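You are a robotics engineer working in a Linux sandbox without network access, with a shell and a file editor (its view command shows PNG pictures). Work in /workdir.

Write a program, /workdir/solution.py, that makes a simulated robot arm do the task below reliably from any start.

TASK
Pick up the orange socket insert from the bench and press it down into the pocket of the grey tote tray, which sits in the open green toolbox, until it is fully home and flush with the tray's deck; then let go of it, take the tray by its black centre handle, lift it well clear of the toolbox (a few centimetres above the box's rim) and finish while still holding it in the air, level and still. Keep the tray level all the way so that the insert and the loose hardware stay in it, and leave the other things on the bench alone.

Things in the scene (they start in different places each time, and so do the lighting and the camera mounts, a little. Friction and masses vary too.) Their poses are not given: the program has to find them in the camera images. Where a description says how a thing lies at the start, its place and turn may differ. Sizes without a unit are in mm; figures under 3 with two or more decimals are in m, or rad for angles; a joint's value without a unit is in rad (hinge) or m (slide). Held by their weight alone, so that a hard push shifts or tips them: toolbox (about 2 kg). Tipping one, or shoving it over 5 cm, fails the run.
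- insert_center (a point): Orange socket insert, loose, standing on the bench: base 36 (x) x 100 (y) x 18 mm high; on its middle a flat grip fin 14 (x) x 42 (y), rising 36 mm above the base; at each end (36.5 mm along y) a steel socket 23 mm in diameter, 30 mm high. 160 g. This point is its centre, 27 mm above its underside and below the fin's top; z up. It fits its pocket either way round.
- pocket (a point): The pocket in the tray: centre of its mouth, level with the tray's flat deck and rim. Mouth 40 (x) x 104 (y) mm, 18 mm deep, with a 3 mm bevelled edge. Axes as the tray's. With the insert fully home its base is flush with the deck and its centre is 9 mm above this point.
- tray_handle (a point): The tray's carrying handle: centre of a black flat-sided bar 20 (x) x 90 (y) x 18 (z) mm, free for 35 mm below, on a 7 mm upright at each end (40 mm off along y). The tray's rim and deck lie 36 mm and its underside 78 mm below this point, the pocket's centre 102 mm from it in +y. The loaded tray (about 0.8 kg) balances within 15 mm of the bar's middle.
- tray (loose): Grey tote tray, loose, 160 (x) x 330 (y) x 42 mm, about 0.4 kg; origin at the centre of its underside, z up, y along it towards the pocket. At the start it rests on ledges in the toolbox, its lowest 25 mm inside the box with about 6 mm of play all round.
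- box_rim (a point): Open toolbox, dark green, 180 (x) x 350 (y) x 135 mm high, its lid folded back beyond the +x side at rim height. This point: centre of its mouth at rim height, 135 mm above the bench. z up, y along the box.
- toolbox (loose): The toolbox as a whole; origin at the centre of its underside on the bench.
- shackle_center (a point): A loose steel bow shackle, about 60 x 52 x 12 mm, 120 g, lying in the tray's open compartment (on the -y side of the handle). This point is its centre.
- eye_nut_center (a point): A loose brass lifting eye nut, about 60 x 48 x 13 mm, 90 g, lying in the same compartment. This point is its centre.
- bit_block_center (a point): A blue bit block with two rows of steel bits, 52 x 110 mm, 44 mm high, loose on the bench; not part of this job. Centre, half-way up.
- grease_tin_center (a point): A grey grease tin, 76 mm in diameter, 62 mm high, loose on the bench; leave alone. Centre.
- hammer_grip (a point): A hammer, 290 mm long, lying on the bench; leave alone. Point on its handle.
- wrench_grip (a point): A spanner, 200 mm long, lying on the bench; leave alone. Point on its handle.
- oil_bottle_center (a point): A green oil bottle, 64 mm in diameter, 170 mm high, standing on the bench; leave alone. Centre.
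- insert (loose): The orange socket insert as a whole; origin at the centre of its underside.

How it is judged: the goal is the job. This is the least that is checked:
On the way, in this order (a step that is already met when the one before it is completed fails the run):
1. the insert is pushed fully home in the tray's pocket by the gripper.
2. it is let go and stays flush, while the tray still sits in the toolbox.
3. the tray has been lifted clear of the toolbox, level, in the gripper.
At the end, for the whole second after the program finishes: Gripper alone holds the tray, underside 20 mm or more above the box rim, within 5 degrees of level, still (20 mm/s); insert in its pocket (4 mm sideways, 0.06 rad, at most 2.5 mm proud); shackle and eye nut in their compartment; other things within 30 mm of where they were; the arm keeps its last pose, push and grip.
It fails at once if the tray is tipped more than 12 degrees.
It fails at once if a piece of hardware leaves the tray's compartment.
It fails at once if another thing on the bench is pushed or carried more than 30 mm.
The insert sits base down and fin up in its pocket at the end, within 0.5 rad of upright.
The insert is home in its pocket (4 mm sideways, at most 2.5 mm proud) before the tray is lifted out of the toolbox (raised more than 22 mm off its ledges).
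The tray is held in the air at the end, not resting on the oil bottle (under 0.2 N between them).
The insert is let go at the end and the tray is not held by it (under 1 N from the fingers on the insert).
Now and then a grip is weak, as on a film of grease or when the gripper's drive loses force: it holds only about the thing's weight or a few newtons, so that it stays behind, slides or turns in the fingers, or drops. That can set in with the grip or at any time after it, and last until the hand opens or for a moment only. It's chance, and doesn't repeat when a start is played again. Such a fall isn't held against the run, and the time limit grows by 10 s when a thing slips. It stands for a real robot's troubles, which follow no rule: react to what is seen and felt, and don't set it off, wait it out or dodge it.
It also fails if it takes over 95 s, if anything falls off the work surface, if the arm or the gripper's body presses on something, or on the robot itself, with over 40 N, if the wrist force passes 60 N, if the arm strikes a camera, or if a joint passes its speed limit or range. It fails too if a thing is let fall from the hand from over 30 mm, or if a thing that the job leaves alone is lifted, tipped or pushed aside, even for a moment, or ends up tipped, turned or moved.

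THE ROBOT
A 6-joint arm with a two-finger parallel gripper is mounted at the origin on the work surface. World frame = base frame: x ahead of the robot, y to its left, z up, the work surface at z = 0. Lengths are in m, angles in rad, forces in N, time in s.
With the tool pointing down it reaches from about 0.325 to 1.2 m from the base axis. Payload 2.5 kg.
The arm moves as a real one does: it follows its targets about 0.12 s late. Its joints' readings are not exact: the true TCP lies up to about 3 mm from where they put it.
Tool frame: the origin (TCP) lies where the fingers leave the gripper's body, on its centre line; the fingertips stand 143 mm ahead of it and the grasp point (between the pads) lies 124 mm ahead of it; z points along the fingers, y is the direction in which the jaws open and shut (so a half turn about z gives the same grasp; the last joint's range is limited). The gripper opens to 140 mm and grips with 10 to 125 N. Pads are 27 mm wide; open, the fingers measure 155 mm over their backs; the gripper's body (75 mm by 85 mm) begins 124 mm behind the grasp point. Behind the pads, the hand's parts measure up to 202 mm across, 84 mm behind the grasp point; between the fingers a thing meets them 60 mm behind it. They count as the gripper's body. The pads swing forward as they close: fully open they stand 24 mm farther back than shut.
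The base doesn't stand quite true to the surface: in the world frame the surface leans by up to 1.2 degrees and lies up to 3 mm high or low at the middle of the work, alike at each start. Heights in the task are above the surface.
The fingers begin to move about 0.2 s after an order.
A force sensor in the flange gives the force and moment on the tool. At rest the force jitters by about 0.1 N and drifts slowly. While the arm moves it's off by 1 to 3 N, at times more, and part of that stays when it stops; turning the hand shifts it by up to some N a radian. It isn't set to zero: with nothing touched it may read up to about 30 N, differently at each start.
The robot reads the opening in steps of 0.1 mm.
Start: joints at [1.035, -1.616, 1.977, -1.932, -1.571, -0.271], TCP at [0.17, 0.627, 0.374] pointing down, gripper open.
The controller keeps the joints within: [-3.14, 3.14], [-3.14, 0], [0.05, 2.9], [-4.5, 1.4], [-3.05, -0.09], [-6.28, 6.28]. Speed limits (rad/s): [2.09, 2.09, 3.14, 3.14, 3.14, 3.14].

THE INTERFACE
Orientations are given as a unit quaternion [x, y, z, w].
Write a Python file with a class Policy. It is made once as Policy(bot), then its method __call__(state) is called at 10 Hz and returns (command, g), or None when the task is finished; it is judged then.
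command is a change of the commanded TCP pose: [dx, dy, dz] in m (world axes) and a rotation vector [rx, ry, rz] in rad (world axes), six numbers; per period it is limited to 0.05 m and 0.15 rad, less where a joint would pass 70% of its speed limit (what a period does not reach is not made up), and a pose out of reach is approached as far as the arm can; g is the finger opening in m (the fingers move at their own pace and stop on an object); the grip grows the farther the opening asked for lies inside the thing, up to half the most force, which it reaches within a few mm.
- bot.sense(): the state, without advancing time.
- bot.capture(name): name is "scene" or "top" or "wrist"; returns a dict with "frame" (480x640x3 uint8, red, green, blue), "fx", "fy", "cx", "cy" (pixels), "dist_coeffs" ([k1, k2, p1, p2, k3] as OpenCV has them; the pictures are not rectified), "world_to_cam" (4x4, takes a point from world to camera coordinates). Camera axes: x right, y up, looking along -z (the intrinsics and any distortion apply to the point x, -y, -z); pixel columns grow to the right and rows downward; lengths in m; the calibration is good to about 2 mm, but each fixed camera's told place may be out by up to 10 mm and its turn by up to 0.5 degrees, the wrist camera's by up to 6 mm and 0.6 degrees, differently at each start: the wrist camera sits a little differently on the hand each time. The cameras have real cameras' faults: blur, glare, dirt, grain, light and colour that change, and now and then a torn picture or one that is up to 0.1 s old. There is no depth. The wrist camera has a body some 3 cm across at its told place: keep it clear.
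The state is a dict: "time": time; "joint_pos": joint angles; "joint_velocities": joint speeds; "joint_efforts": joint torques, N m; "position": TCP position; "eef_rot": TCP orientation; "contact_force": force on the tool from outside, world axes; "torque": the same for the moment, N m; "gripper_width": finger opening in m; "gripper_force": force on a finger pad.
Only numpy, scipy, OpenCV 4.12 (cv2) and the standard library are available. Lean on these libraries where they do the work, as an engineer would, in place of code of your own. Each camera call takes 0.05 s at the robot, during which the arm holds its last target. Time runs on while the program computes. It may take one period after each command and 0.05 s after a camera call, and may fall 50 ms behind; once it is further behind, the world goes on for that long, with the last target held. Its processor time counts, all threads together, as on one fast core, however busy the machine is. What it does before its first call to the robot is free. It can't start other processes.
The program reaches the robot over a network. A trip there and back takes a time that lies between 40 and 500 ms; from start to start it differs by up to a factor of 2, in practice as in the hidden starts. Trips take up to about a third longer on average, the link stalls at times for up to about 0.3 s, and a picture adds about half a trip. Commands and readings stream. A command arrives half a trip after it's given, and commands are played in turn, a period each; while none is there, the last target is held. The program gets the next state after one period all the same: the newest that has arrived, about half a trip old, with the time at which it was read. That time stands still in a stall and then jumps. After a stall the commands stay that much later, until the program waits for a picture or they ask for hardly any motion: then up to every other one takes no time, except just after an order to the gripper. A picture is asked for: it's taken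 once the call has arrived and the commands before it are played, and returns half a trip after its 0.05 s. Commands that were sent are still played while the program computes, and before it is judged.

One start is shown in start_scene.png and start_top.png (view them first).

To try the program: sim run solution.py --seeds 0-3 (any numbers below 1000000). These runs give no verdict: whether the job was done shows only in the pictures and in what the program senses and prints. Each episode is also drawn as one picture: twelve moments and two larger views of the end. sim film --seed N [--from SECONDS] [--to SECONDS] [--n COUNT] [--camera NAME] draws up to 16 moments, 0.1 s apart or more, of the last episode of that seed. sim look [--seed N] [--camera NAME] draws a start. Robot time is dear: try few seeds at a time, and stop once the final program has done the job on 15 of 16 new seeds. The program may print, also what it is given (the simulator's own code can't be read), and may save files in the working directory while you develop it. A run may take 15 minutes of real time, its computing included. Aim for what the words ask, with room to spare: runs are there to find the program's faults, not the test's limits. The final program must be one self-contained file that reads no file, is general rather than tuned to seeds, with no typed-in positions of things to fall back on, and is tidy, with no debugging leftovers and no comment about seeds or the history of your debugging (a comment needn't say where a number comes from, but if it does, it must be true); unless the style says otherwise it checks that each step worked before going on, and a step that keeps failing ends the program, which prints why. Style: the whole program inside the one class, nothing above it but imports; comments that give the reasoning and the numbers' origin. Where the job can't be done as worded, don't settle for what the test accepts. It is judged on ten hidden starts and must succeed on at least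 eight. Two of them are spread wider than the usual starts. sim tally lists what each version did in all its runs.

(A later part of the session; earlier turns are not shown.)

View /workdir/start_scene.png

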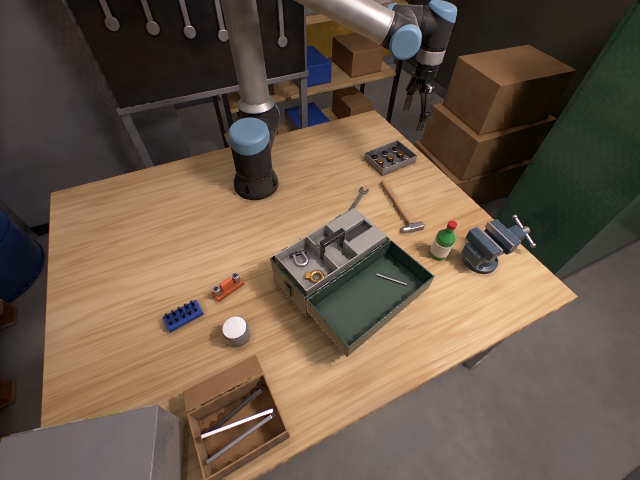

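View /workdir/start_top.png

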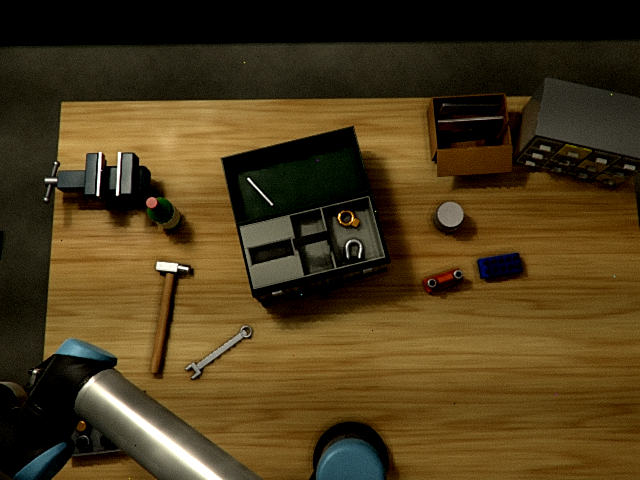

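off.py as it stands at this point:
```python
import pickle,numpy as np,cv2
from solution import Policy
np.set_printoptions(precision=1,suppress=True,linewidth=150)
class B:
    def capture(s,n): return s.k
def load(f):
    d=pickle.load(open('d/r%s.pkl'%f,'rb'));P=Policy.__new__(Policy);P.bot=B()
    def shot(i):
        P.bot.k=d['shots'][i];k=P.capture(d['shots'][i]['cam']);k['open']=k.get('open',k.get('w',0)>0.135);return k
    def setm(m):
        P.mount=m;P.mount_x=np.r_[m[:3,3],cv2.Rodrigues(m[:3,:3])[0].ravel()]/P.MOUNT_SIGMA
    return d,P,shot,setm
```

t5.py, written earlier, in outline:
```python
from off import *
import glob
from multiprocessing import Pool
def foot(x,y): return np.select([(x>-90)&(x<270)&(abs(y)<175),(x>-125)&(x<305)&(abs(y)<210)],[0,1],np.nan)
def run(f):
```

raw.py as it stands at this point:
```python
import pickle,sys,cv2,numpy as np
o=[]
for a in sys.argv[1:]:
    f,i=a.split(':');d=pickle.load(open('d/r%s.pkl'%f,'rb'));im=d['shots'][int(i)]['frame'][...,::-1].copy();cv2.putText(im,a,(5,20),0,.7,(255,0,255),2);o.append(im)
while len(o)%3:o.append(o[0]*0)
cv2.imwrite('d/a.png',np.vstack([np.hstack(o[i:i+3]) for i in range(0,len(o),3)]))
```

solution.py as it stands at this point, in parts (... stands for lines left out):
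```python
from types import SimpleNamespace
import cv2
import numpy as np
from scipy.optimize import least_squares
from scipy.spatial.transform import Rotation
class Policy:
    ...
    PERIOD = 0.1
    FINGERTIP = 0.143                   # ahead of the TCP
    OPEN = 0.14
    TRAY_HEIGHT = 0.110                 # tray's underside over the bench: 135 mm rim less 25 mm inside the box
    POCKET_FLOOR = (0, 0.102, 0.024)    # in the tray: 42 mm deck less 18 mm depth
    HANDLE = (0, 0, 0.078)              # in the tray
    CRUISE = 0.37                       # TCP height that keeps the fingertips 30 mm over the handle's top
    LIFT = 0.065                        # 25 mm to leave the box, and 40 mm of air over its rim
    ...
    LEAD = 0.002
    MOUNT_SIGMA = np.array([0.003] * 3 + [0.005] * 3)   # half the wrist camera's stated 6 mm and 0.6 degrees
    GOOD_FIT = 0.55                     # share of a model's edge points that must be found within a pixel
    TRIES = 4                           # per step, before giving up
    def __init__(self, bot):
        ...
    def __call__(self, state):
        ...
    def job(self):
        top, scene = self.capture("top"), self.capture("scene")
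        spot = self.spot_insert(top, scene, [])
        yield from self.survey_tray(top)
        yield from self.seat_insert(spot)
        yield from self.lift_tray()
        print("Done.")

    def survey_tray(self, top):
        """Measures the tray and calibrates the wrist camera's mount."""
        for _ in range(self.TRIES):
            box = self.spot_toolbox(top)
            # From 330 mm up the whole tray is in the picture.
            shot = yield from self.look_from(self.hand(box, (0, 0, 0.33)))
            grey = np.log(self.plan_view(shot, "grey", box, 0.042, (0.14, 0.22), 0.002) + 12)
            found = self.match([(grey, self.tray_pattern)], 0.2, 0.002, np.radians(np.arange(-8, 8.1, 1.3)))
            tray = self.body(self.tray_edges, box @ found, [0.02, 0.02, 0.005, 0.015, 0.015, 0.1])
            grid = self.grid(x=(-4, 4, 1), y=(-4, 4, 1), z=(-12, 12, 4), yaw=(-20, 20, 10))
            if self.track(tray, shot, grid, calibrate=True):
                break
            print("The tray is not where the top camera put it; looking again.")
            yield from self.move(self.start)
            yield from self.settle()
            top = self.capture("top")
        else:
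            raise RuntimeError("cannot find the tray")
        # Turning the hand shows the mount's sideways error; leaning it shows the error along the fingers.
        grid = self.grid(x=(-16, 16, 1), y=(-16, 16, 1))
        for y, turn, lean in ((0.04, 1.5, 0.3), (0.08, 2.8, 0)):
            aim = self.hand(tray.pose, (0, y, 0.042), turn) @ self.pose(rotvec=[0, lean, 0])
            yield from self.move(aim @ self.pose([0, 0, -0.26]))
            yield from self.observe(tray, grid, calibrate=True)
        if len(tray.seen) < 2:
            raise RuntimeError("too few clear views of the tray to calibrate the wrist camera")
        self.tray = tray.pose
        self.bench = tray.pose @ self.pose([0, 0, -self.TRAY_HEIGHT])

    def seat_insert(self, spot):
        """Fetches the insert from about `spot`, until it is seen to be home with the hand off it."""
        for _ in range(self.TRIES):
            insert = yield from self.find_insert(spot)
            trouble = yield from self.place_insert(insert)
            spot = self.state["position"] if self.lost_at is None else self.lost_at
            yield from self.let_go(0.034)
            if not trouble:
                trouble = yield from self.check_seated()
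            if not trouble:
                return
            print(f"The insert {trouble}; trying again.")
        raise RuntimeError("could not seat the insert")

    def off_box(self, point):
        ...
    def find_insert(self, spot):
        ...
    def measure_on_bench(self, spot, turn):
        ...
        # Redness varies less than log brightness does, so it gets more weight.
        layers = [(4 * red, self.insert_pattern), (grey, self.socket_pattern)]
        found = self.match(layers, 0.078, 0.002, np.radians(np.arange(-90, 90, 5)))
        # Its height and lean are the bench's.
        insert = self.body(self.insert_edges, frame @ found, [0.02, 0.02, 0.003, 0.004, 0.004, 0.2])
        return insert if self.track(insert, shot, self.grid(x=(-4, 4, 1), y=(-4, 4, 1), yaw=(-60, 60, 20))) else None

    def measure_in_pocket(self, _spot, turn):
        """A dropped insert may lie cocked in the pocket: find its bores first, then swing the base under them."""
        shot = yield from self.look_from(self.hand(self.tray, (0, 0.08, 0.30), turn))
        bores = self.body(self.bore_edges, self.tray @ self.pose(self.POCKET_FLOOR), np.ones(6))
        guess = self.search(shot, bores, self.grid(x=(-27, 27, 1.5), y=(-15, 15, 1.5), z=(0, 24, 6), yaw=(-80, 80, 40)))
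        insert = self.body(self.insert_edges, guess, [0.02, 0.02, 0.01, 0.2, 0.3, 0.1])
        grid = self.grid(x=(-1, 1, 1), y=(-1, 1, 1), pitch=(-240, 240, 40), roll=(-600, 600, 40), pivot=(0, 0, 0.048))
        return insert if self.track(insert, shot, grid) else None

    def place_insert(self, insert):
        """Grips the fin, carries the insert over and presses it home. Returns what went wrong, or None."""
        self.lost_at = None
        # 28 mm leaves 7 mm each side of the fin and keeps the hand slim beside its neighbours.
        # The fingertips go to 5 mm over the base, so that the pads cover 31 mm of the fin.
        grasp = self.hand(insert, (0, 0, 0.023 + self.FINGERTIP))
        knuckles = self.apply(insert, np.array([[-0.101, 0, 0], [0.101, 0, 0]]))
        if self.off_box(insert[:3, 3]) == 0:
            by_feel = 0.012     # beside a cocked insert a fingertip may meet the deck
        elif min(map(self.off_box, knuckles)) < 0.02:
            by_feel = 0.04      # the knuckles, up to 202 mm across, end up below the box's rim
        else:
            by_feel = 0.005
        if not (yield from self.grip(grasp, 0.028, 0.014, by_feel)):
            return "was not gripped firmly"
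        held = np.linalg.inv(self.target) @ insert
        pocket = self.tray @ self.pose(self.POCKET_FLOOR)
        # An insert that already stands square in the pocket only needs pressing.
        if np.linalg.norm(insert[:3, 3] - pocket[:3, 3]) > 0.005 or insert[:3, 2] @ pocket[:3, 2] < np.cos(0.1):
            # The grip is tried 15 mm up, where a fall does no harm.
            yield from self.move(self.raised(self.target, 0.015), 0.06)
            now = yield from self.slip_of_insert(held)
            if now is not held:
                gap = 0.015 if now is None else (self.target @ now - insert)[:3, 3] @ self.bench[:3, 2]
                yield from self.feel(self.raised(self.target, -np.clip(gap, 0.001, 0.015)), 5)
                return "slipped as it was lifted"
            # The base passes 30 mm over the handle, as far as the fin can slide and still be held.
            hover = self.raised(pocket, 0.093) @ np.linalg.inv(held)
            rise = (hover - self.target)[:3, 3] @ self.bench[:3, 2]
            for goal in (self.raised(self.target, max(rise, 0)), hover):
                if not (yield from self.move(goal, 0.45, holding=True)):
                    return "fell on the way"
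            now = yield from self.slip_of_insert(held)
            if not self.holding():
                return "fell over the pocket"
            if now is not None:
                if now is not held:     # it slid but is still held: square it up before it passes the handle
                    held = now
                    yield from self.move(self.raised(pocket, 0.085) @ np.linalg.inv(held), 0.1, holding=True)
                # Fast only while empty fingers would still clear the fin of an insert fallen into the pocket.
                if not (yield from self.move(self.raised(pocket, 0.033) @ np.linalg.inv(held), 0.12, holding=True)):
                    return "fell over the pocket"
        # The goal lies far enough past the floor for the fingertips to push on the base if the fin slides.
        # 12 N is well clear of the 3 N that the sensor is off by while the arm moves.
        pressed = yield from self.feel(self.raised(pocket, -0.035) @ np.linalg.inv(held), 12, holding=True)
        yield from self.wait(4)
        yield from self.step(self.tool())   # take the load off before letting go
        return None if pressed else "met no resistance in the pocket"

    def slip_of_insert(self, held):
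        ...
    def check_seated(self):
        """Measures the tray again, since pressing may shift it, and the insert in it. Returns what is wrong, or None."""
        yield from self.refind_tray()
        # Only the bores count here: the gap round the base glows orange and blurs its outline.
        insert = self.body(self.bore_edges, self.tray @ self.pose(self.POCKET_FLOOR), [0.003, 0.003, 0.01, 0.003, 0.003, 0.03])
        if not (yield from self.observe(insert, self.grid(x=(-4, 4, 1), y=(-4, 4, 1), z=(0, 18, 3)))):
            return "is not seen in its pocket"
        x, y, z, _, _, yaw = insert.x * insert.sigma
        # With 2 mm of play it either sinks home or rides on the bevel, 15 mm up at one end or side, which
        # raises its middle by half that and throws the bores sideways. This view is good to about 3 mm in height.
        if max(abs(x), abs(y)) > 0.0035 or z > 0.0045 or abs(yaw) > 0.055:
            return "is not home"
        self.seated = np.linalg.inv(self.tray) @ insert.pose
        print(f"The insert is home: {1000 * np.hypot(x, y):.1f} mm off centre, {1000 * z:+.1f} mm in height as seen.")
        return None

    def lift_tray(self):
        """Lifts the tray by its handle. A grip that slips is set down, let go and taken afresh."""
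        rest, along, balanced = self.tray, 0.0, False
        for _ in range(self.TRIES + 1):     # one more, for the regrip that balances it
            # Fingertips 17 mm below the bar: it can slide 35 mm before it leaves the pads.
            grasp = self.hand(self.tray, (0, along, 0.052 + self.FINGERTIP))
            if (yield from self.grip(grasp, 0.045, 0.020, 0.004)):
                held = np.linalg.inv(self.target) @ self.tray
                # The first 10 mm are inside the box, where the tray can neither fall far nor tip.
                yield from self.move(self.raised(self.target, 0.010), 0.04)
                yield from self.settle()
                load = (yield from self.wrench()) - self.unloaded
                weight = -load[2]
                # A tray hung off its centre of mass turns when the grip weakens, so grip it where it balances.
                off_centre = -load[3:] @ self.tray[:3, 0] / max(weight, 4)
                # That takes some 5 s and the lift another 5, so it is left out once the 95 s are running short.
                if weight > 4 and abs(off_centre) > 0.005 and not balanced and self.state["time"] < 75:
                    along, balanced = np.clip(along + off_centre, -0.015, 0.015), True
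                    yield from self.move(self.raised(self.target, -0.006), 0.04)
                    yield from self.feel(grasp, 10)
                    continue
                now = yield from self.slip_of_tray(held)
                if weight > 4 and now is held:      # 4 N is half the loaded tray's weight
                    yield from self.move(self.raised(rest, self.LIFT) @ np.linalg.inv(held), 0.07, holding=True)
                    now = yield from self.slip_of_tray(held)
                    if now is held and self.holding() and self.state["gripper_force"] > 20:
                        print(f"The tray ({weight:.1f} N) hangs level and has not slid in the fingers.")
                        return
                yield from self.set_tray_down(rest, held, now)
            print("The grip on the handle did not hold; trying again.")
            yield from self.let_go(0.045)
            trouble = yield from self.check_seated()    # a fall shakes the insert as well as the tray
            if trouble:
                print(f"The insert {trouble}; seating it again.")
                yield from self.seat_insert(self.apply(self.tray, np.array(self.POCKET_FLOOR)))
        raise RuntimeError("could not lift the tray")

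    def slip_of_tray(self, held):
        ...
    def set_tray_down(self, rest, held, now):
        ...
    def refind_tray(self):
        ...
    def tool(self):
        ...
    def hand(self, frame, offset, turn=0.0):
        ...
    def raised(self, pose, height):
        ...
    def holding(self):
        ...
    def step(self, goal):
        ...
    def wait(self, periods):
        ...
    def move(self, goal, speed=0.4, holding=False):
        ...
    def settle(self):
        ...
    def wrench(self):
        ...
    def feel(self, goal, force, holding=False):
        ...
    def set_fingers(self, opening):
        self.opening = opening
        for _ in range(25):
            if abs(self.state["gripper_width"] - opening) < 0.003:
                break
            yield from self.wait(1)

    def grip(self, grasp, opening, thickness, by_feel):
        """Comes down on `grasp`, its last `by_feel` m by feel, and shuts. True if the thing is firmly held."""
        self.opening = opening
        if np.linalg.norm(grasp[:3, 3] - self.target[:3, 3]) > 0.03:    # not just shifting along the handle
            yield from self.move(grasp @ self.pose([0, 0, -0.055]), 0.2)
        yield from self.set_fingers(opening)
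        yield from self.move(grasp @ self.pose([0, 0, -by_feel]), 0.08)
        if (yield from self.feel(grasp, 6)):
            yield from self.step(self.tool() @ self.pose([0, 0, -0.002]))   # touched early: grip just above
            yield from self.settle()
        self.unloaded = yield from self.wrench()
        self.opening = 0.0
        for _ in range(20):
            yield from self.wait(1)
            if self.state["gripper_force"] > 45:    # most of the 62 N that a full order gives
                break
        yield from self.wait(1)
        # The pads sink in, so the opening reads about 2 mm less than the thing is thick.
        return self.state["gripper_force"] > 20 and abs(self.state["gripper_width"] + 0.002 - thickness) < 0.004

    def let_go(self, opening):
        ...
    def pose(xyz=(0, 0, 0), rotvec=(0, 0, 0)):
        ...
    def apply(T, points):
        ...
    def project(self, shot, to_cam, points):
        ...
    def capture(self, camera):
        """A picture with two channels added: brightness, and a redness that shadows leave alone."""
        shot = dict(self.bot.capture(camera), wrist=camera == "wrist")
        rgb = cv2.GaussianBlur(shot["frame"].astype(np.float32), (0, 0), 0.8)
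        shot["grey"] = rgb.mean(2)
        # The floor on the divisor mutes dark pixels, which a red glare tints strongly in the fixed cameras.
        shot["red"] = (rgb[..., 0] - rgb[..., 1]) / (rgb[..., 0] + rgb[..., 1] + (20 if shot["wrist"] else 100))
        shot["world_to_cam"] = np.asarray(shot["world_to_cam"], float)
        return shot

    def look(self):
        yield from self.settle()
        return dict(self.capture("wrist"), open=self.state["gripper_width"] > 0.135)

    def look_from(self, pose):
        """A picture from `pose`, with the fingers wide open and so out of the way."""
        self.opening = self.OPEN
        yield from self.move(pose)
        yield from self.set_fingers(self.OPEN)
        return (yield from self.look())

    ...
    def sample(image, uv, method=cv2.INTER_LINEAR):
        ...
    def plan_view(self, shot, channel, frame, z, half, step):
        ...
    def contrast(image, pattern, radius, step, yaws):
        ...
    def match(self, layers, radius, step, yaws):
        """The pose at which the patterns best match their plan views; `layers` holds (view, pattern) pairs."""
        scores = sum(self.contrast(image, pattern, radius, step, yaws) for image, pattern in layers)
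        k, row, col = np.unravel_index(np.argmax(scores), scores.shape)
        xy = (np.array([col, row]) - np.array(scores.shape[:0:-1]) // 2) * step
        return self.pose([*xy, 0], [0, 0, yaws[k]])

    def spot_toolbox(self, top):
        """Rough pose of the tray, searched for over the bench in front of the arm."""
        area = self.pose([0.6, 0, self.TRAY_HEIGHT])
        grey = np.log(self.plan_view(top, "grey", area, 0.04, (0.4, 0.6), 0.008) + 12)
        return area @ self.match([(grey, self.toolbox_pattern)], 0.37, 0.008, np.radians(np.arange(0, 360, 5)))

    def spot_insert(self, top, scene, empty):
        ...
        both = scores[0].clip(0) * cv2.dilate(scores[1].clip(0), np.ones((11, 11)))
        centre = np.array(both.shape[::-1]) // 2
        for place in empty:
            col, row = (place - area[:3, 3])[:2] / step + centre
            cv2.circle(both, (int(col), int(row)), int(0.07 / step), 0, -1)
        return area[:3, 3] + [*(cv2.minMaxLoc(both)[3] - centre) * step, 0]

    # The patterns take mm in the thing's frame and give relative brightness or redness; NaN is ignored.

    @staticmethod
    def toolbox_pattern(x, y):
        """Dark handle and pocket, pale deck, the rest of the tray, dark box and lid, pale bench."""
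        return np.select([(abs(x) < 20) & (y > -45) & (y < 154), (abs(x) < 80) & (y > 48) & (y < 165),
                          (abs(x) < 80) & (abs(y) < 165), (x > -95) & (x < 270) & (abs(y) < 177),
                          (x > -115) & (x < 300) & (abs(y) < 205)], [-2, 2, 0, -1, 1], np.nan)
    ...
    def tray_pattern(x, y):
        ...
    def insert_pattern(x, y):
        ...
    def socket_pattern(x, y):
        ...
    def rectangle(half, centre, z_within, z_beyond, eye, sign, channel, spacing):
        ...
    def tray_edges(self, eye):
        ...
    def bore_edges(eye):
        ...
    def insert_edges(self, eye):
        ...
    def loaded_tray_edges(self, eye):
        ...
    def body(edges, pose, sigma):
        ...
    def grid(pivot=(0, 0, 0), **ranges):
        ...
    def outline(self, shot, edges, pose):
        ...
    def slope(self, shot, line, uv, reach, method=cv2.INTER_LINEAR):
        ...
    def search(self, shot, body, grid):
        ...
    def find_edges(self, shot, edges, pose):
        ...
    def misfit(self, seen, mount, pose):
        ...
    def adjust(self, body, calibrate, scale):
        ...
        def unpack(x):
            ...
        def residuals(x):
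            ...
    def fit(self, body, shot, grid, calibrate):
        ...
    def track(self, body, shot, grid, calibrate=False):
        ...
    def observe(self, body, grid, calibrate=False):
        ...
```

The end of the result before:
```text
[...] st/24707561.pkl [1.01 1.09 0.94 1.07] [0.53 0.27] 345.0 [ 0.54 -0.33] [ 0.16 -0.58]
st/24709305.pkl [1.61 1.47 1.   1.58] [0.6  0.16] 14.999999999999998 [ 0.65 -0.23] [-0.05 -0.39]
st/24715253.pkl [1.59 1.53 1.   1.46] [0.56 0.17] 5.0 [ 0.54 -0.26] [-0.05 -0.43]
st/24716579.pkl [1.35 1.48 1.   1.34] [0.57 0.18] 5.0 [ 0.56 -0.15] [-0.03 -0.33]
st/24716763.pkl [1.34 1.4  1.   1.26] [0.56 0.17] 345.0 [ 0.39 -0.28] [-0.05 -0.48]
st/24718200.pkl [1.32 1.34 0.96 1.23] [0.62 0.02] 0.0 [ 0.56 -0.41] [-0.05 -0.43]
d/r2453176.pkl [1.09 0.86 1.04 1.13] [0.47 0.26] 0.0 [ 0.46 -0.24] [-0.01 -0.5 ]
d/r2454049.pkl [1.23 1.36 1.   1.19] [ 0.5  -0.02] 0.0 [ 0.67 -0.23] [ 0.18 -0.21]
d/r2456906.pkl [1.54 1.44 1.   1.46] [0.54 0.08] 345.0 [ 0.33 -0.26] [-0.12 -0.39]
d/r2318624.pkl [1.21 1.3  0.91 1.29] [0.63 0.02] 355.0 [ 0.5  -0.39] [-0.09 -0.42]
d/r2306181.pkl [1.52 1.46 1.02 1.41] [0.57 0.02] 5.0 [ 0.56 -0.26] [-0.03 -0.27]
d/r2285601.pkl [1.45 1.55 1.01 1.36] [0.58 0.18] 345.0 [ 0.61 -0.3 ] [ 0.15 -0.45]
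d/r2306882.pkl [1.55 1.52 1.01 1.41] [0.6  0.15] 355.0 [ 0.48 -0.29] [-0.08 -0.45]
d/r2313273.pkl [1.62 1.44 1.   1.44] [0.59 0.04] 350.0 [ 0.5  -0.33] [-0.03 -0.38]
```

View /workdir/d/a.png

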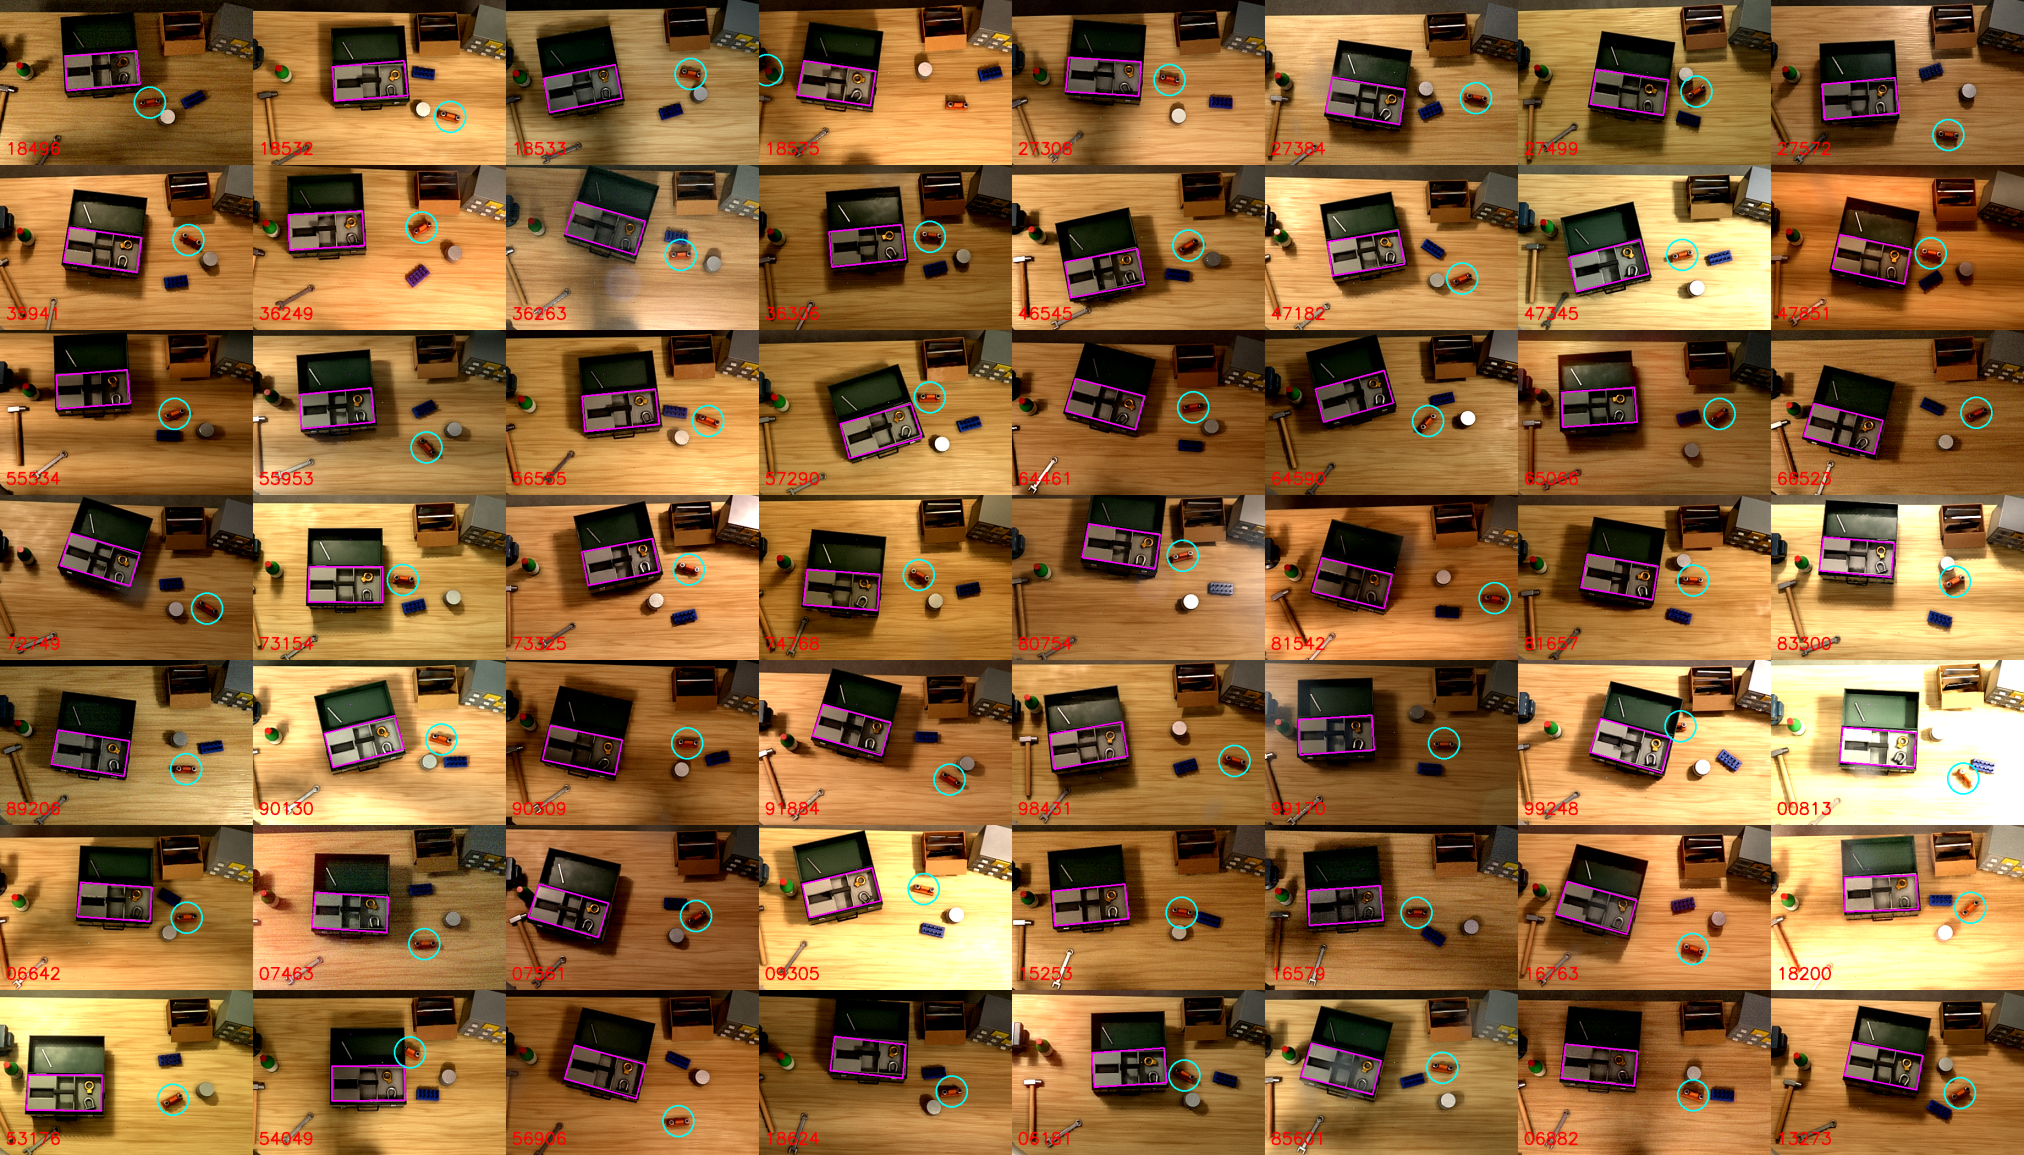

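```bash
cd /workdir; cat > t6.py <<'E'
from off import *
import glob,sys
from multiprocessing import Pool
from t5 import foot
cv2.setNumThreads(1)
def run(f):
    d=pickle.load(open(f,'rb'));P=Policy.__new__(Policy);P.bot=B();P.mount=np.eye(4);S=[]
    for i in (0,1):
        P.bot.k=d['shots'][i];k=P.capture(d['shots'][i]['cam']);rgb=cv2.GaussianBlur(k['frame'].astype(np.float32),(0,0),.8)
        k['warm']=rgb[...,0]-rgb[...,2];S.append(k)
    area=P.pose([.6,0,.11]);st=.008;yaws=np.radians(np.arange(0,360,5))
    G=np.log(P.plan_view(S[0],'grey',area,.04,(.4,.6),st)+12)
    g=P.contrast(G,P.toolbox_pattern,.37,st,yaws);t=P.contrast(G,P.tray_pattern,.2,st,yaws)
    def red(k):
        r=P.plan_view(k,'warm',area,.025,(.4,.6),st);return (r/max(np.median(r),1)).clip(0,1)
    w=P.contrast(red(S[0]),foot,.37,st,yaws);w2=P.contrast(red(S[1]),foot,.37,st,yaws)
    out=[];ref=None
    for sc in (g+2*w,g+2*w+t,2*w+t,2*w+2*t,w+w2+2*t,g+w+w2+2*t):
        k,r,c=np.unravel_index(np.argmax(sc),sc.shape);ys,xs=np.mgrid[:sc.shape[1],:sc.shape[2]]
        if ref is None: ref=(k,r,c)
        k0,r0,c0=ref
        near=(np.hypot(ys-r0,xs-c0)*st<0.035)[None]&(abs((np.arange(72)-k0+36)%72-36)<=1)[:,None,None]
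        far=~((np.hypot(ys-r0,xs-c0)*st<0.05)[None]&(abs((np.arange(72)-k0+36)%72-36)<=2)[:,None,None])
        out.append(sc[near].max()/sc[far].max())
    area=P.pose([.6,0,0]);st=.004;yaws=np.radians(np.arange(0,180,15))
    R=[P.plan_view(k,'red',area,.03,(.4,.7),st) for k in S];R=[r-np.median(r) for r in R]
    def sm(r,cap,pat=P.insert_pattern): return P.contrast(r.clip(0,cap),pat,.08,st,yaws)
    dil=lambda a,n=11:cv2.dilate(a.clip(0),np.ones((n,n)))
    a=sm(R[0],.35);b=dil(sm(R[1],.35).max(0))
    def long(x,y): return np.select([(abs(x)<18)&(abs(y)>22)&(abs(y)<50),(abs(x)>24)&(abs(x)<50)&(abs(y)<50)],[1,0],np.nan)
    def half(s): return lambda x,y:np.select([(abs(x)<18)&(s*y>15)&(s*y<50),(abs(x)>24)&(abs(x)<45)&(s*y>15)&(s*y<50)],[1,0],np.nan)
    h=np.minimum(sm(R[0],.35,half(1)),sm(R[0],.35,half(-1))).clip(0)
    a2=sm(R[0],.2).max(0).clip(0);b2=dil(sm(R[1],.12).max(0))
    pix=P.contrast(np.sqrt(R[0].clip(0,.35)*dil(R[1].clip(0,.35),5)),P.insert_pattern,.08,st,yaws).max(0).clip(0)
    cands=[a.max(0).clip(0)*b,a2*b2,(a.clip(0)*h).max(0)**.5*b,h.max(0)*b,h.max(0)*b2,pix*pix,h.max(0)*pix]
    true=np.array([.51,-.38]) if '18575' in f else P.spot_insert(S[0],S[1],[])[:2]
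    ys,xs=np.mgrid[:b.shape[0],:b.shape[1]];m=np.hypot(.6+(xs-b.shape[1]//2)*st-true[0],(ys-b.shape[0]//2)*st-true[1])
    return f,np.array(out),np.array([c[m<.07].max()/c[m>.1].max() for c in cands])
if __name__=='__main__':
    fs=sorted(glob.glob('st/*.pkl'))+['d/r%s.pkl'%k for k in (2453176,2454049,2456906,2318624,2306181,2285601,2306882,2313273)]
    R=Pool(4).map(run,fs);np.set_printoptions(precision=2)
    for j in (1,2):
        A=np.array([r[j] for r in R]);print(np.sort(A,0)[:6]);print([R[i][0][-9:-4] for i in A.argmin(0)])
E
python3 t6.py; grep -E "18575|99248|27499|83300|15253|36263|18496|07561|00813|27572" st/map.txt
```

```text
[[1.01 1.18 1.1  1.04 1.21 1.25]
 [1.04 1.3  1.33 1.31 1.28 1.31]
 [1.1  1.32 1.33 1.36 1.34 1.33]
 [1.15 1.33 1.34 1.37 1.35 1.35]
 [1.17 1.34 1.37 1.37 1.35 1.36]
 [1.18 1.39 1.39 1.38 1.35 1.36]]
['07561', '00813', '00813', '00813', '00813', '00813']
[[0.47 0.56 0.65 0.42 0.42 0.31 0.48]
 [2.51 1.93 1.95 1.39 1.64 0.71 1.25]
 [2.69 1.97 2.1  1.59 1.93 1.25 1.27]
 [2.71 2.28 2.22 1.63 2.17 1.35 1.63]
 [3.1  2.99 2.52 1.85 2.29 1.5  1.69]
 [3.32 3.01 2.75 2.01 2.63 1.79 2.43]]
['18575', '18575', '18575', '18575', '18575', '18575', '18575']
202    24618496
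203    24618575
205    24627499
207    24627572
211    24636263
231    24683300
237    24699248
239    24700813
242    24707561
244    24715253
```

```bash
cd /workdir; cp st/24618575.pkl d/r1.pkl; cp st/24699248.pkl d/r2.pkl; python3 raw.py 1:0 1:1 2:0 2:1
```

View /workdir/d/a.png

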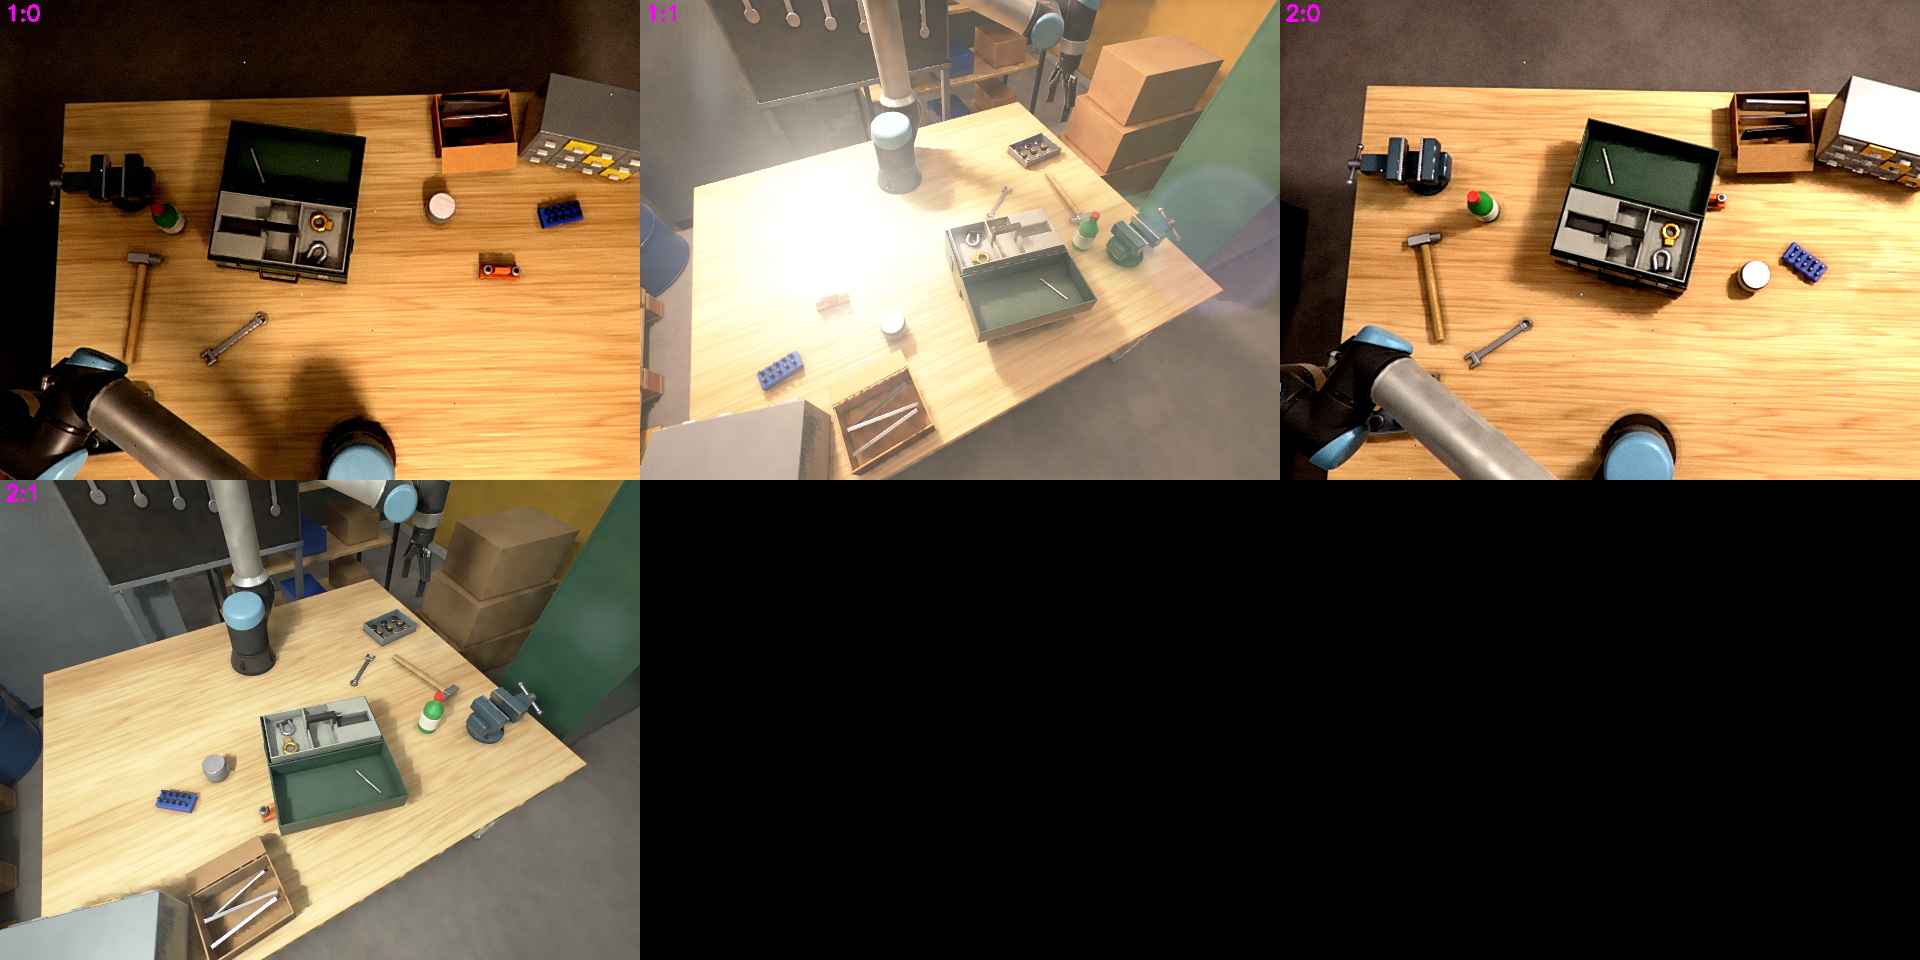

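```bash
cd /workdir; python3 - <<'E'
s=open('solution.py').read()
def rep(a,b):
    global s
    assert s.count(a)==1,(s.count(a),a)
    s=s.replace(a,b)
def cut(a,b,new):
    global s
    assert s.count(a)==1 and s.count(b)==1,(a,b,s.count(a),s.count(b))
    s=s[:s.index(a)]+new+s[s.index(b):]
rep('''        spot = self.spot_insert(top, scene, [])
        yield from self.survey_tray(top)
        yield from self.seat_insert(spot)
''','''        spots = self.spot_insert(top, scene)
        yield from self.survey_tray(top, scene)
        yield from self.seat_insert(spots)
''')
rep("def survey_tray(self, top):","def survey_tray(self, top, scene):")
rep("box = self.spot_toolbox(top)","box = self.spot_toolbox(top, scene)")
rep('''where the top camera put it; looking again.")
            yield from self.move(self.start)
            yield from self.settle()
            top = self.capture("top")
''','''where the fixed cameras put it; looking again.")
            top, scene = yield from self.overview()
''')
rep('''    def look_from(self''','''    def overview(self):
        """Pictures from both fixed cameras, with the arm back at its start and out of their way."""
        yield from self.move(self.start)
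        yield from self.settle()
        return self.capture("top"), self.capture("scene")

    def look_from(self''')
cut("    def seat_insert(","    def measure_in_pocket(",'''    def seat_insert(self, spots):
        """Fetches the insert from one of the likely `spots`, until it is seen to be home with the hand off it."""
        for _ in range(self.TRIES):
            insert = yield from self.find_insert(spots)
            trouble = yield from self.place_insert(insert)
            spots = [self.state["position"] if self.lost_at is None else self.lost_at]
            yield from self.let_go(0.034)
            if not trouble:
                trouble = yield from self.check_seated()
            if not trouble:
                return
            print(f"The insert {trouble}; trying again.")
        raise RuntimeError("could not seat the insert")

    def off_box(self, point):
        """How far a point lies outside the toolbox, seen from above; 0 if it is over it."""
        return np.linalg.norm((abs(self.apply(np.linalg.inv(self.bench), point)[:2]) - [0.09, 0.175]).clip(0))

    def off_lid(self, point):
        """The same for the lid, which lies one box's width further along the box's x."""
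        return self.off_box(point - 0.18 * self.bench[:3, 0])

    def find_insert(self, spots):
        """The insert's pose: near one of `spots` if it is there, else wherever the fixed cameras now see it."""
        for attempt in range(2):
            if attempt:
                print("No upright insert where it was expected; asking the fixed cameras.")
                spots = self.spot_insert(*(yield from self.overview()))
            for spot in spots:
                measure = self.measure_in_pocket if self.off_box(spot) == 0 else self.measure_on_bench
                if self.off_box(spot) > 0 and self.off_lid(spot) < 0.1:
                    spot = yield from self.pull_from_under_lid(spot)
                for turn in (0, 0.7):   # a second heading gets out of a glare or a shadow
                    insert = yield from measure(spot, turn)
                    if insert is None:
                        continue
                    # A second, closer view from straight along the fin confirms and sharpens the first.
                    yield from self.move(self.hand(insert.pose, (0, 0.02, 0.30)))
                    if (yield from self.observe(insert, self.grid(x=(-5, 5, 1), y=(-5, 5, 1), z=(-12, 12, 3)))):
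                        return insert.pose
        raise RuntimeError("cannot find the insert standing upright on the bench or in the pocket")

    def pull_from_under_lid(self, spot):
        """Slides an insert that the lid overhangs clear of it, by its outer socket. Returns where it then is."""
        side = np.sign((spot - self.bench[:3, 3]) @ self.bench[:3, 1])
        for _ in range(self.TRIES):
            insert = yield from self.measure_on_bench(spot, 0, side)
            if insert is None:
                return spot
            spot = insert.pose[:3, 3]
            if self.off_lid(spot) > 0.07:   # its end is 53 mm at most from its middle
                return spot
            print("The lid overhangs the insert; sliding it out.")
            socket = self.apply(np.linalg.inv(self.bench) @ insert.pose, np.array([0, side * 0.0365, 0]))
            if side * socket[1] < 0.18 and socket[0] < 0.27:
                raise RuntimeError("the insert stands too far under the lid to be reached")
            # The socket is round, so the jaws can lie along the lid's edge. The hand leans away from the lid,
            # and the pads sit 6 mm outward to miss the fin, their lower corners 5 mm over the base.
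            tips = self.hand(self.bench, socket + [0, side * 0.006, 0.027]) @ self.pose(rotvec=[0, -side * 0.25, 0])
            if (yield from self.grip(tips @ self.pose([0, 0, -self.FINGERTIP]), 0.037, 0.023, 0.01)):
                short = 0.175 + 0.085 - side * (spot - self.bench[:3, 3]) @ self.bench[:3, 1]
                pull = side * short * self.bench[:3, 1]
                yield from self.move(self.pose(pull) @ self.raised(self.target, 0.001), 0.06, holding=True)
                spot = spot + pull
            yield from self.let_go(0.037)
        raise RuntimeError("could not slide the insert out from under the lid")

    def measure_on_bench(self, spot, turn, side=0):
        """First view of an insert standing within 120 mm of `spot`; None if there is none.

        With a `side` of 1 or -1, only its half on that side along the box's y is looked at, and from that side.
        """
        def half(pattern):
            return lambda x, y: np.where(side * y >= 0, pattern(x, y), np.nan)

        def edges(eye):
            rows = self.insert_edges(eye)
            return rows[side * rows[:, 1] >= 0]

        frame = self.bench @ self.pose(self.apply(np.linalg.inv(self.bench), spot) * [1, 1, 0])
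        y = 0.04 * side - 0.08 if side else 0   # the camera stands about 80 mm to the TCP's +y side
        shot = yield from self.look_from(self.hand(frame, (0, y, self.CRUISE), turn))
        red = self.plan_view(shot, "red", frame, 0.025, (0.12, 0.12), 0.002)
        grey = np.log(self.plan_view(shot, "grey", frame, 0.048, (0.12, 0.12), 0.002) + 12)
        # Redness varies less than log brightness does, so it gets more weight.
        layers = [(4 * red, half(self.insert_pattern)), (grey, half(self.socket_pattern))]
        found = self.match(layers, 0.078, 0.002, np.radians(np.arange(-90, 90, 5)))
        # Its height and lean are the bench's.
        insert = self.body(edges, frame @ found, [0.02, 0.02, 0.003, 0.004, 0.004, 0.2])
        return insert if self.track(insert, shot, self.grid(x=(-6, 6, 1), y=(-4, 4, 1), yaw=(-120, 120, 20))) else None

''')
rep("elif min(map(self.off_box, knuckles)) < 0.02:","elif min(min(self.off_box(k), self.off_lid(k)) for k in knuckles) < 0.02:")
rep("yield from self.seat_insert(self.apply(self.tray, np.array(self.POCKET_FLOOR)))","yield from self.seat_insert([self.apply(self.tray, np.array(self.POCKET_FLOOR))])")
cut("                # A tray hung off its centre","                    yield from self.move(self.raised(rest, self.LIFT)",'''                now = yield from self.slip_of_tray(held)
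                if weight > 4 and now is held:      # 4 N is half the loaded tray's weight
                    # A tray hung off its centre of mass turns when the grip weakens, so grip it where it balances.
                    # That takes some 6 s and the lift 4 more, so it is left out once the 95 s are running short.
                    off_centre = -load[3:] @ self.tray[:3, 0] / weight
                    if abs(off_centre) > 0.005 and not balanced and self.state["time"] < 75:
                        along, balanced = np.clip(along + off_centre, -0.015, 0.015), True
                        yield from self.feel(grasp, 10)
                        continue
''')
rep('''        self.opening = opening
        if np.linalg.norm(grasp[:3, 3] - self.target[:3, 3]) > 0.03:    # not just shifting along the handle
            yield from self.move(grasp @ self.pose([0, 0, -0.055]), 0.2)
        yield from self.set_fingers(opening)
''','''        yield from self.set_fingers(opening)    # first, since the wide open hand does not fit beside the box
        if np.linalg.norm(grasp[:3, 3] - self.target[:3, 3]) > 0.03:    # not just shifting along the handle
            yield from self.move(grasp @ self.pose([0, 0, -0.055]), 0.2)
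''')
rep('''        """A picture with two channels added: brightness, and a redness that shadows leave alone."""''','''        """A picture with channels added: brightness, yellowness, and a redness that shadows leave alone."""''')
rep('''        shot["grey"] = rgb.mean(2)
''','''        shot["grey"] = rgb.mean(2)
        shot["yellow"] = rgb[..., 0] - rgb[..., 2]
''')
cut("    def spot_toolbox(","    # The patterns take mm",'''    def spot_toolbox(self, top, scene):
        """Rough pose of the tray, searched for over the bench in front of the arm.

        Brightness gives the tray's place and heading. It can be fooled by a sheen on the lid, so both
        cameras also look for the patch that box and lid cut out of the bench's yellow.
        """
        area, half, step = self.pose([0.6, 0, self.TRAY_HEIGHT]), (0.4, 0.6), 0.008
        grey = np.log(self.plan_view(top, "grey", area, 0.04, half, step) + 12)
        yellow = [self.plan_view(shot, "yellow", area, 0.025, half, step) for shot in (top, scene)]
        wood = sum((view / max(np.median(view), 1)).clip(0, 1) for view in yellow)
        layers = [(grey, self.toolbox_pattern), (2 * grey, self.tray_pattern), (wood, self.footprint_pattern)]
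        return area @ self.match(layers, 0.37, step, np.radians(np.arange(0, 360, 5)))

    def spot_insert(self, top, scene):
        """Up to three likely places of the insert on the bench in front of the arm, the best first.

        Only something low and red shows at the same place in both plan views: parallax parts the
        bottle's cap, and glare belongs to one camera.
        """
        area, step = self.pose([0.6, 0, 0]), 0.004
        scores = []
        for shot in (top, scene):
            red = self.plan_view(shot, "red", area, 0.03, (0.4, 0.7), step)
            red = np.clip(red - np.median(red), 0, 0.35)    # the cap must not win by being redder still
            scores.append(self.contrast(red, self.insert_pattern, 0.08, step, np.radians(np.arange(0, 180, 15))).max(0))
        # The two cameras' calibration errors can part the views by 20 mm or so. The small addition keeps
        # an insert in the running when glare washes it out of the scene camera's picture.
        both = scores[0].clip(0) * (cv2.dilate(scores[1].clip(0), np.ones((11, 11))) + 0.01)
        spots, best = [], both.max()
        while len(spots) < 3 and both.max() > 0.25 * best:
            at = cv2.minMaxLoc(both)[3]
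            spots.append(area[:3, 3] + [*(at - np.array(both.shape[::-1]) // 2) * step, 0])
            cv2.circle(both, at, round(0.1 / step), 0, -1)
        return spots

''')
rep('''    # The patterns take mm in the thing's frame and give relative brightness or redness; NaN is ignored.
''','''    # The patterns take mm in the thing's frame and give the relative level expected there; NaN is ignored.
    # They are rough: their margins and the deck's extent are chosen by eye.

    @staticmethod
    def footprint_pattern(x, y):
        """Box and lid, and the bench round them."""
        return np.select([(abs(x - 90) < 180) & (abs(y) < 175), (abs(x - 90) < 215) & (abs(y) < 210)], [0, 1], np.nan)
''')
rep('''        insert = self.body(self.bore_edges, self.tray @ self.pose(self.POCKET_FLOOR), [0.003, 0.003, 0.01, 0.003, 0.003, 0.03])
''','''        home = self.tray @ self.pose(self.POCKET_FLOOR)
        insert = self.body(self.bore_edges, home, [0.003, 0.003, 0.01, 0.003, 0.003, 0.03])
''')
open('solution.py','w').write(s)
E
cat > t7.py <<'E'
from off import *
import glob
from multiprocessing import Pool
cv2.setNumThreads(1)
def run(f):
    d=pickle.load(open(f,'rb'));P=Policy.__new__(Policy);P.bot=B();P.mount=np.eye(4);S=[]
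    for i in (0,1):
        P.bot.k=d['shots'][i];S.append(P.capture(d['shots'][i]['cam']))
    b=P.spot_toolbox(*S);return f[-9:-4],(b[:2,3]*100).round().tolist(),round(np.degrees(np.arctan2(b[1,0],b[0,0]))),[(p[:2]*100).round().tolist() for p in P.spot_insert(*S)]
if __name__=='__main__':
    fs=sorted(glob.glob('st/*.pkl'))+['d/r%s.pkl'%k for k in (2453176,2454049,2456906,2318624,2306181,2285601,2306882,2313273)]
    for r in Pool(4).map(run,fs): print(*r)
E
python3 t7.py | paste - - | column -t -s$'\t'; cat solution.py wrap.py > dev.py; sim run dev.py --seeds 107,237| sed 's/ cpu0.[012].//'
```

```text
seed 107: ran (64.18 s, 2.73 s of it while the program computed)
  peaks (forces smoothed over 0.04 s; joint_speed as a share of its limit): {'wrist_N': 31.45, 'joint_speed': 0.44}
  printed:
      5.3 tray #2 q0.92 [494   2 107] dev [ -0.4   1.6  -3.2  17.7   8.9 -12.2]
      7.9 tray #3 q0.95 [494   1 107] dev [  0.1   0.5  -3.3  17.3   6.8 -12.3]
      10.1 tray #4 q0.89 [494   0 107] dev [  0.3   0.3  -2.7  15.5   5.8 -16.3] mount [-0.4  1.5 -1.5  3.3  1.3  4.2]
      14.3 edge #5 q0.98 [ 678 -215   -7] dev [ -4.8  -0.4  -0.2  -0.1   0.5 136.9]
    The lid overhangs the insert; sliding it out.
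      20.3 feel False left 0.4 took 2.4
      21.2 grip True 0.019 62.2681
      24.9 edge #6 q0.98 [ 678 -257   -8] dev [ -4.6  -0.8  -0.3  -0.2   0.7 133.9]
      26.4 edge #7 q0.98 [ 679 -257   -9] dev [ 1.3  0.7 -0.8  0.3 -1.4 34.3]
      28.2 edge #8 q0.96 [ 679 -258   -9] dev [ 1.3  0.3 -0.9 -0.3 -0.8 33.6]
      32.9 feel False left 0.2 took 1.8
      33.8 grip True 0.0118 61.9159
      34.7 inse #9 q0.99 [ 678 -261    7] dev [  0.3  -3.1   0.6 -40.    1.   -0.8]
      37.9 inse #10 q0.98 [496 102 228] dev [ 1.   1.5  1.8 33.6 -0.3  0.1]
      45.9 feel True left 33.2 took 6.9
      48.5 tray #11 q0.80 [495   0 107] dev [ 0.3 -0.1  0.2  0.3  1.7  0.2]
      48.9 bore #12 q1.00 [496 101 132] dev [ 1.4 -0.5 -1.   0.   0.1  2.2]
    The insert is home: 1.5 mm off centre, -1.0 mm in height as seen.
      52.5 feel False left 0.4 took 1.1
      53.4 grip True 0.0179 63.2276
      54.5 load [ 0.185 -0.383 -7.822  0.06  -0.016 -0.001] off -7.7
      54.7 load #13 q0.89 [495   0 116] dev [ 0.9 -0.3 -0.4  2.3 -4.4  2.9]
      56.4 feel False left 0.6 took 1.7
      58.3 feel False left 0.2 took 1.2
      59.3 grip True 0.0181 62.8011
      60.4 load [ 0.087 -0.127 -8.153  0.015 -0.013  0.019] off -1.8
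      60.6 load #14 q0.87 [495   0 116] dev [ 0.8 -0.6 -0.3 -0.3 -3.6  2.8]
      62.5 load #15 q0.87 [495  -1 171] dev [ 0.8 -0.2 -0.3  4.5 -3.6  4. ]
    The tray (8.2 N) hangs level and has not slid in the fingers.
    Done.
    saved /workdir/d/r2514612.pkl t=62.5
seed 237: stopped at 18.57 s: the force at the wrist passed 60 N (18.57 s, 2.05 s of it while the program computed)
  peaks (forces smoothed over 0.04 s; joint_speed as a share of its limit): {'wrist_N': 60.97, 'joint_speed': 0.41}
  printed:
      5.1 tray #2 q0.91 [536  41 110] dev [-0.8  1.6 -0.1  9.1 11.2 -5.9]
      7.9 tray #3 q0.99 [538  45 109] dev [ 0.5  5.2 -1.2 18.3 10.3 -8.3]
      10.4 tray #4 q0.92 [537  44 106] dev [  0.1   4.5  -3.7  14.9   7.9 -12.2] mount [-1.2 -1.4  2.3 -3.9  0.   5.5]
      14.8 edge #5 q0.63 [ 682 -181   -9] dev [   5.2   -0.2   -1.     0.1    0.2 -183.1]
    The lid overhangs the insert; sliding it out.
seed 107 drawn, picture: /workdir/pics/film_90_107.png
seed 237 drawn, picture: /workdir/pics/film_90_237.png
2 run
bash: column: command not found
```

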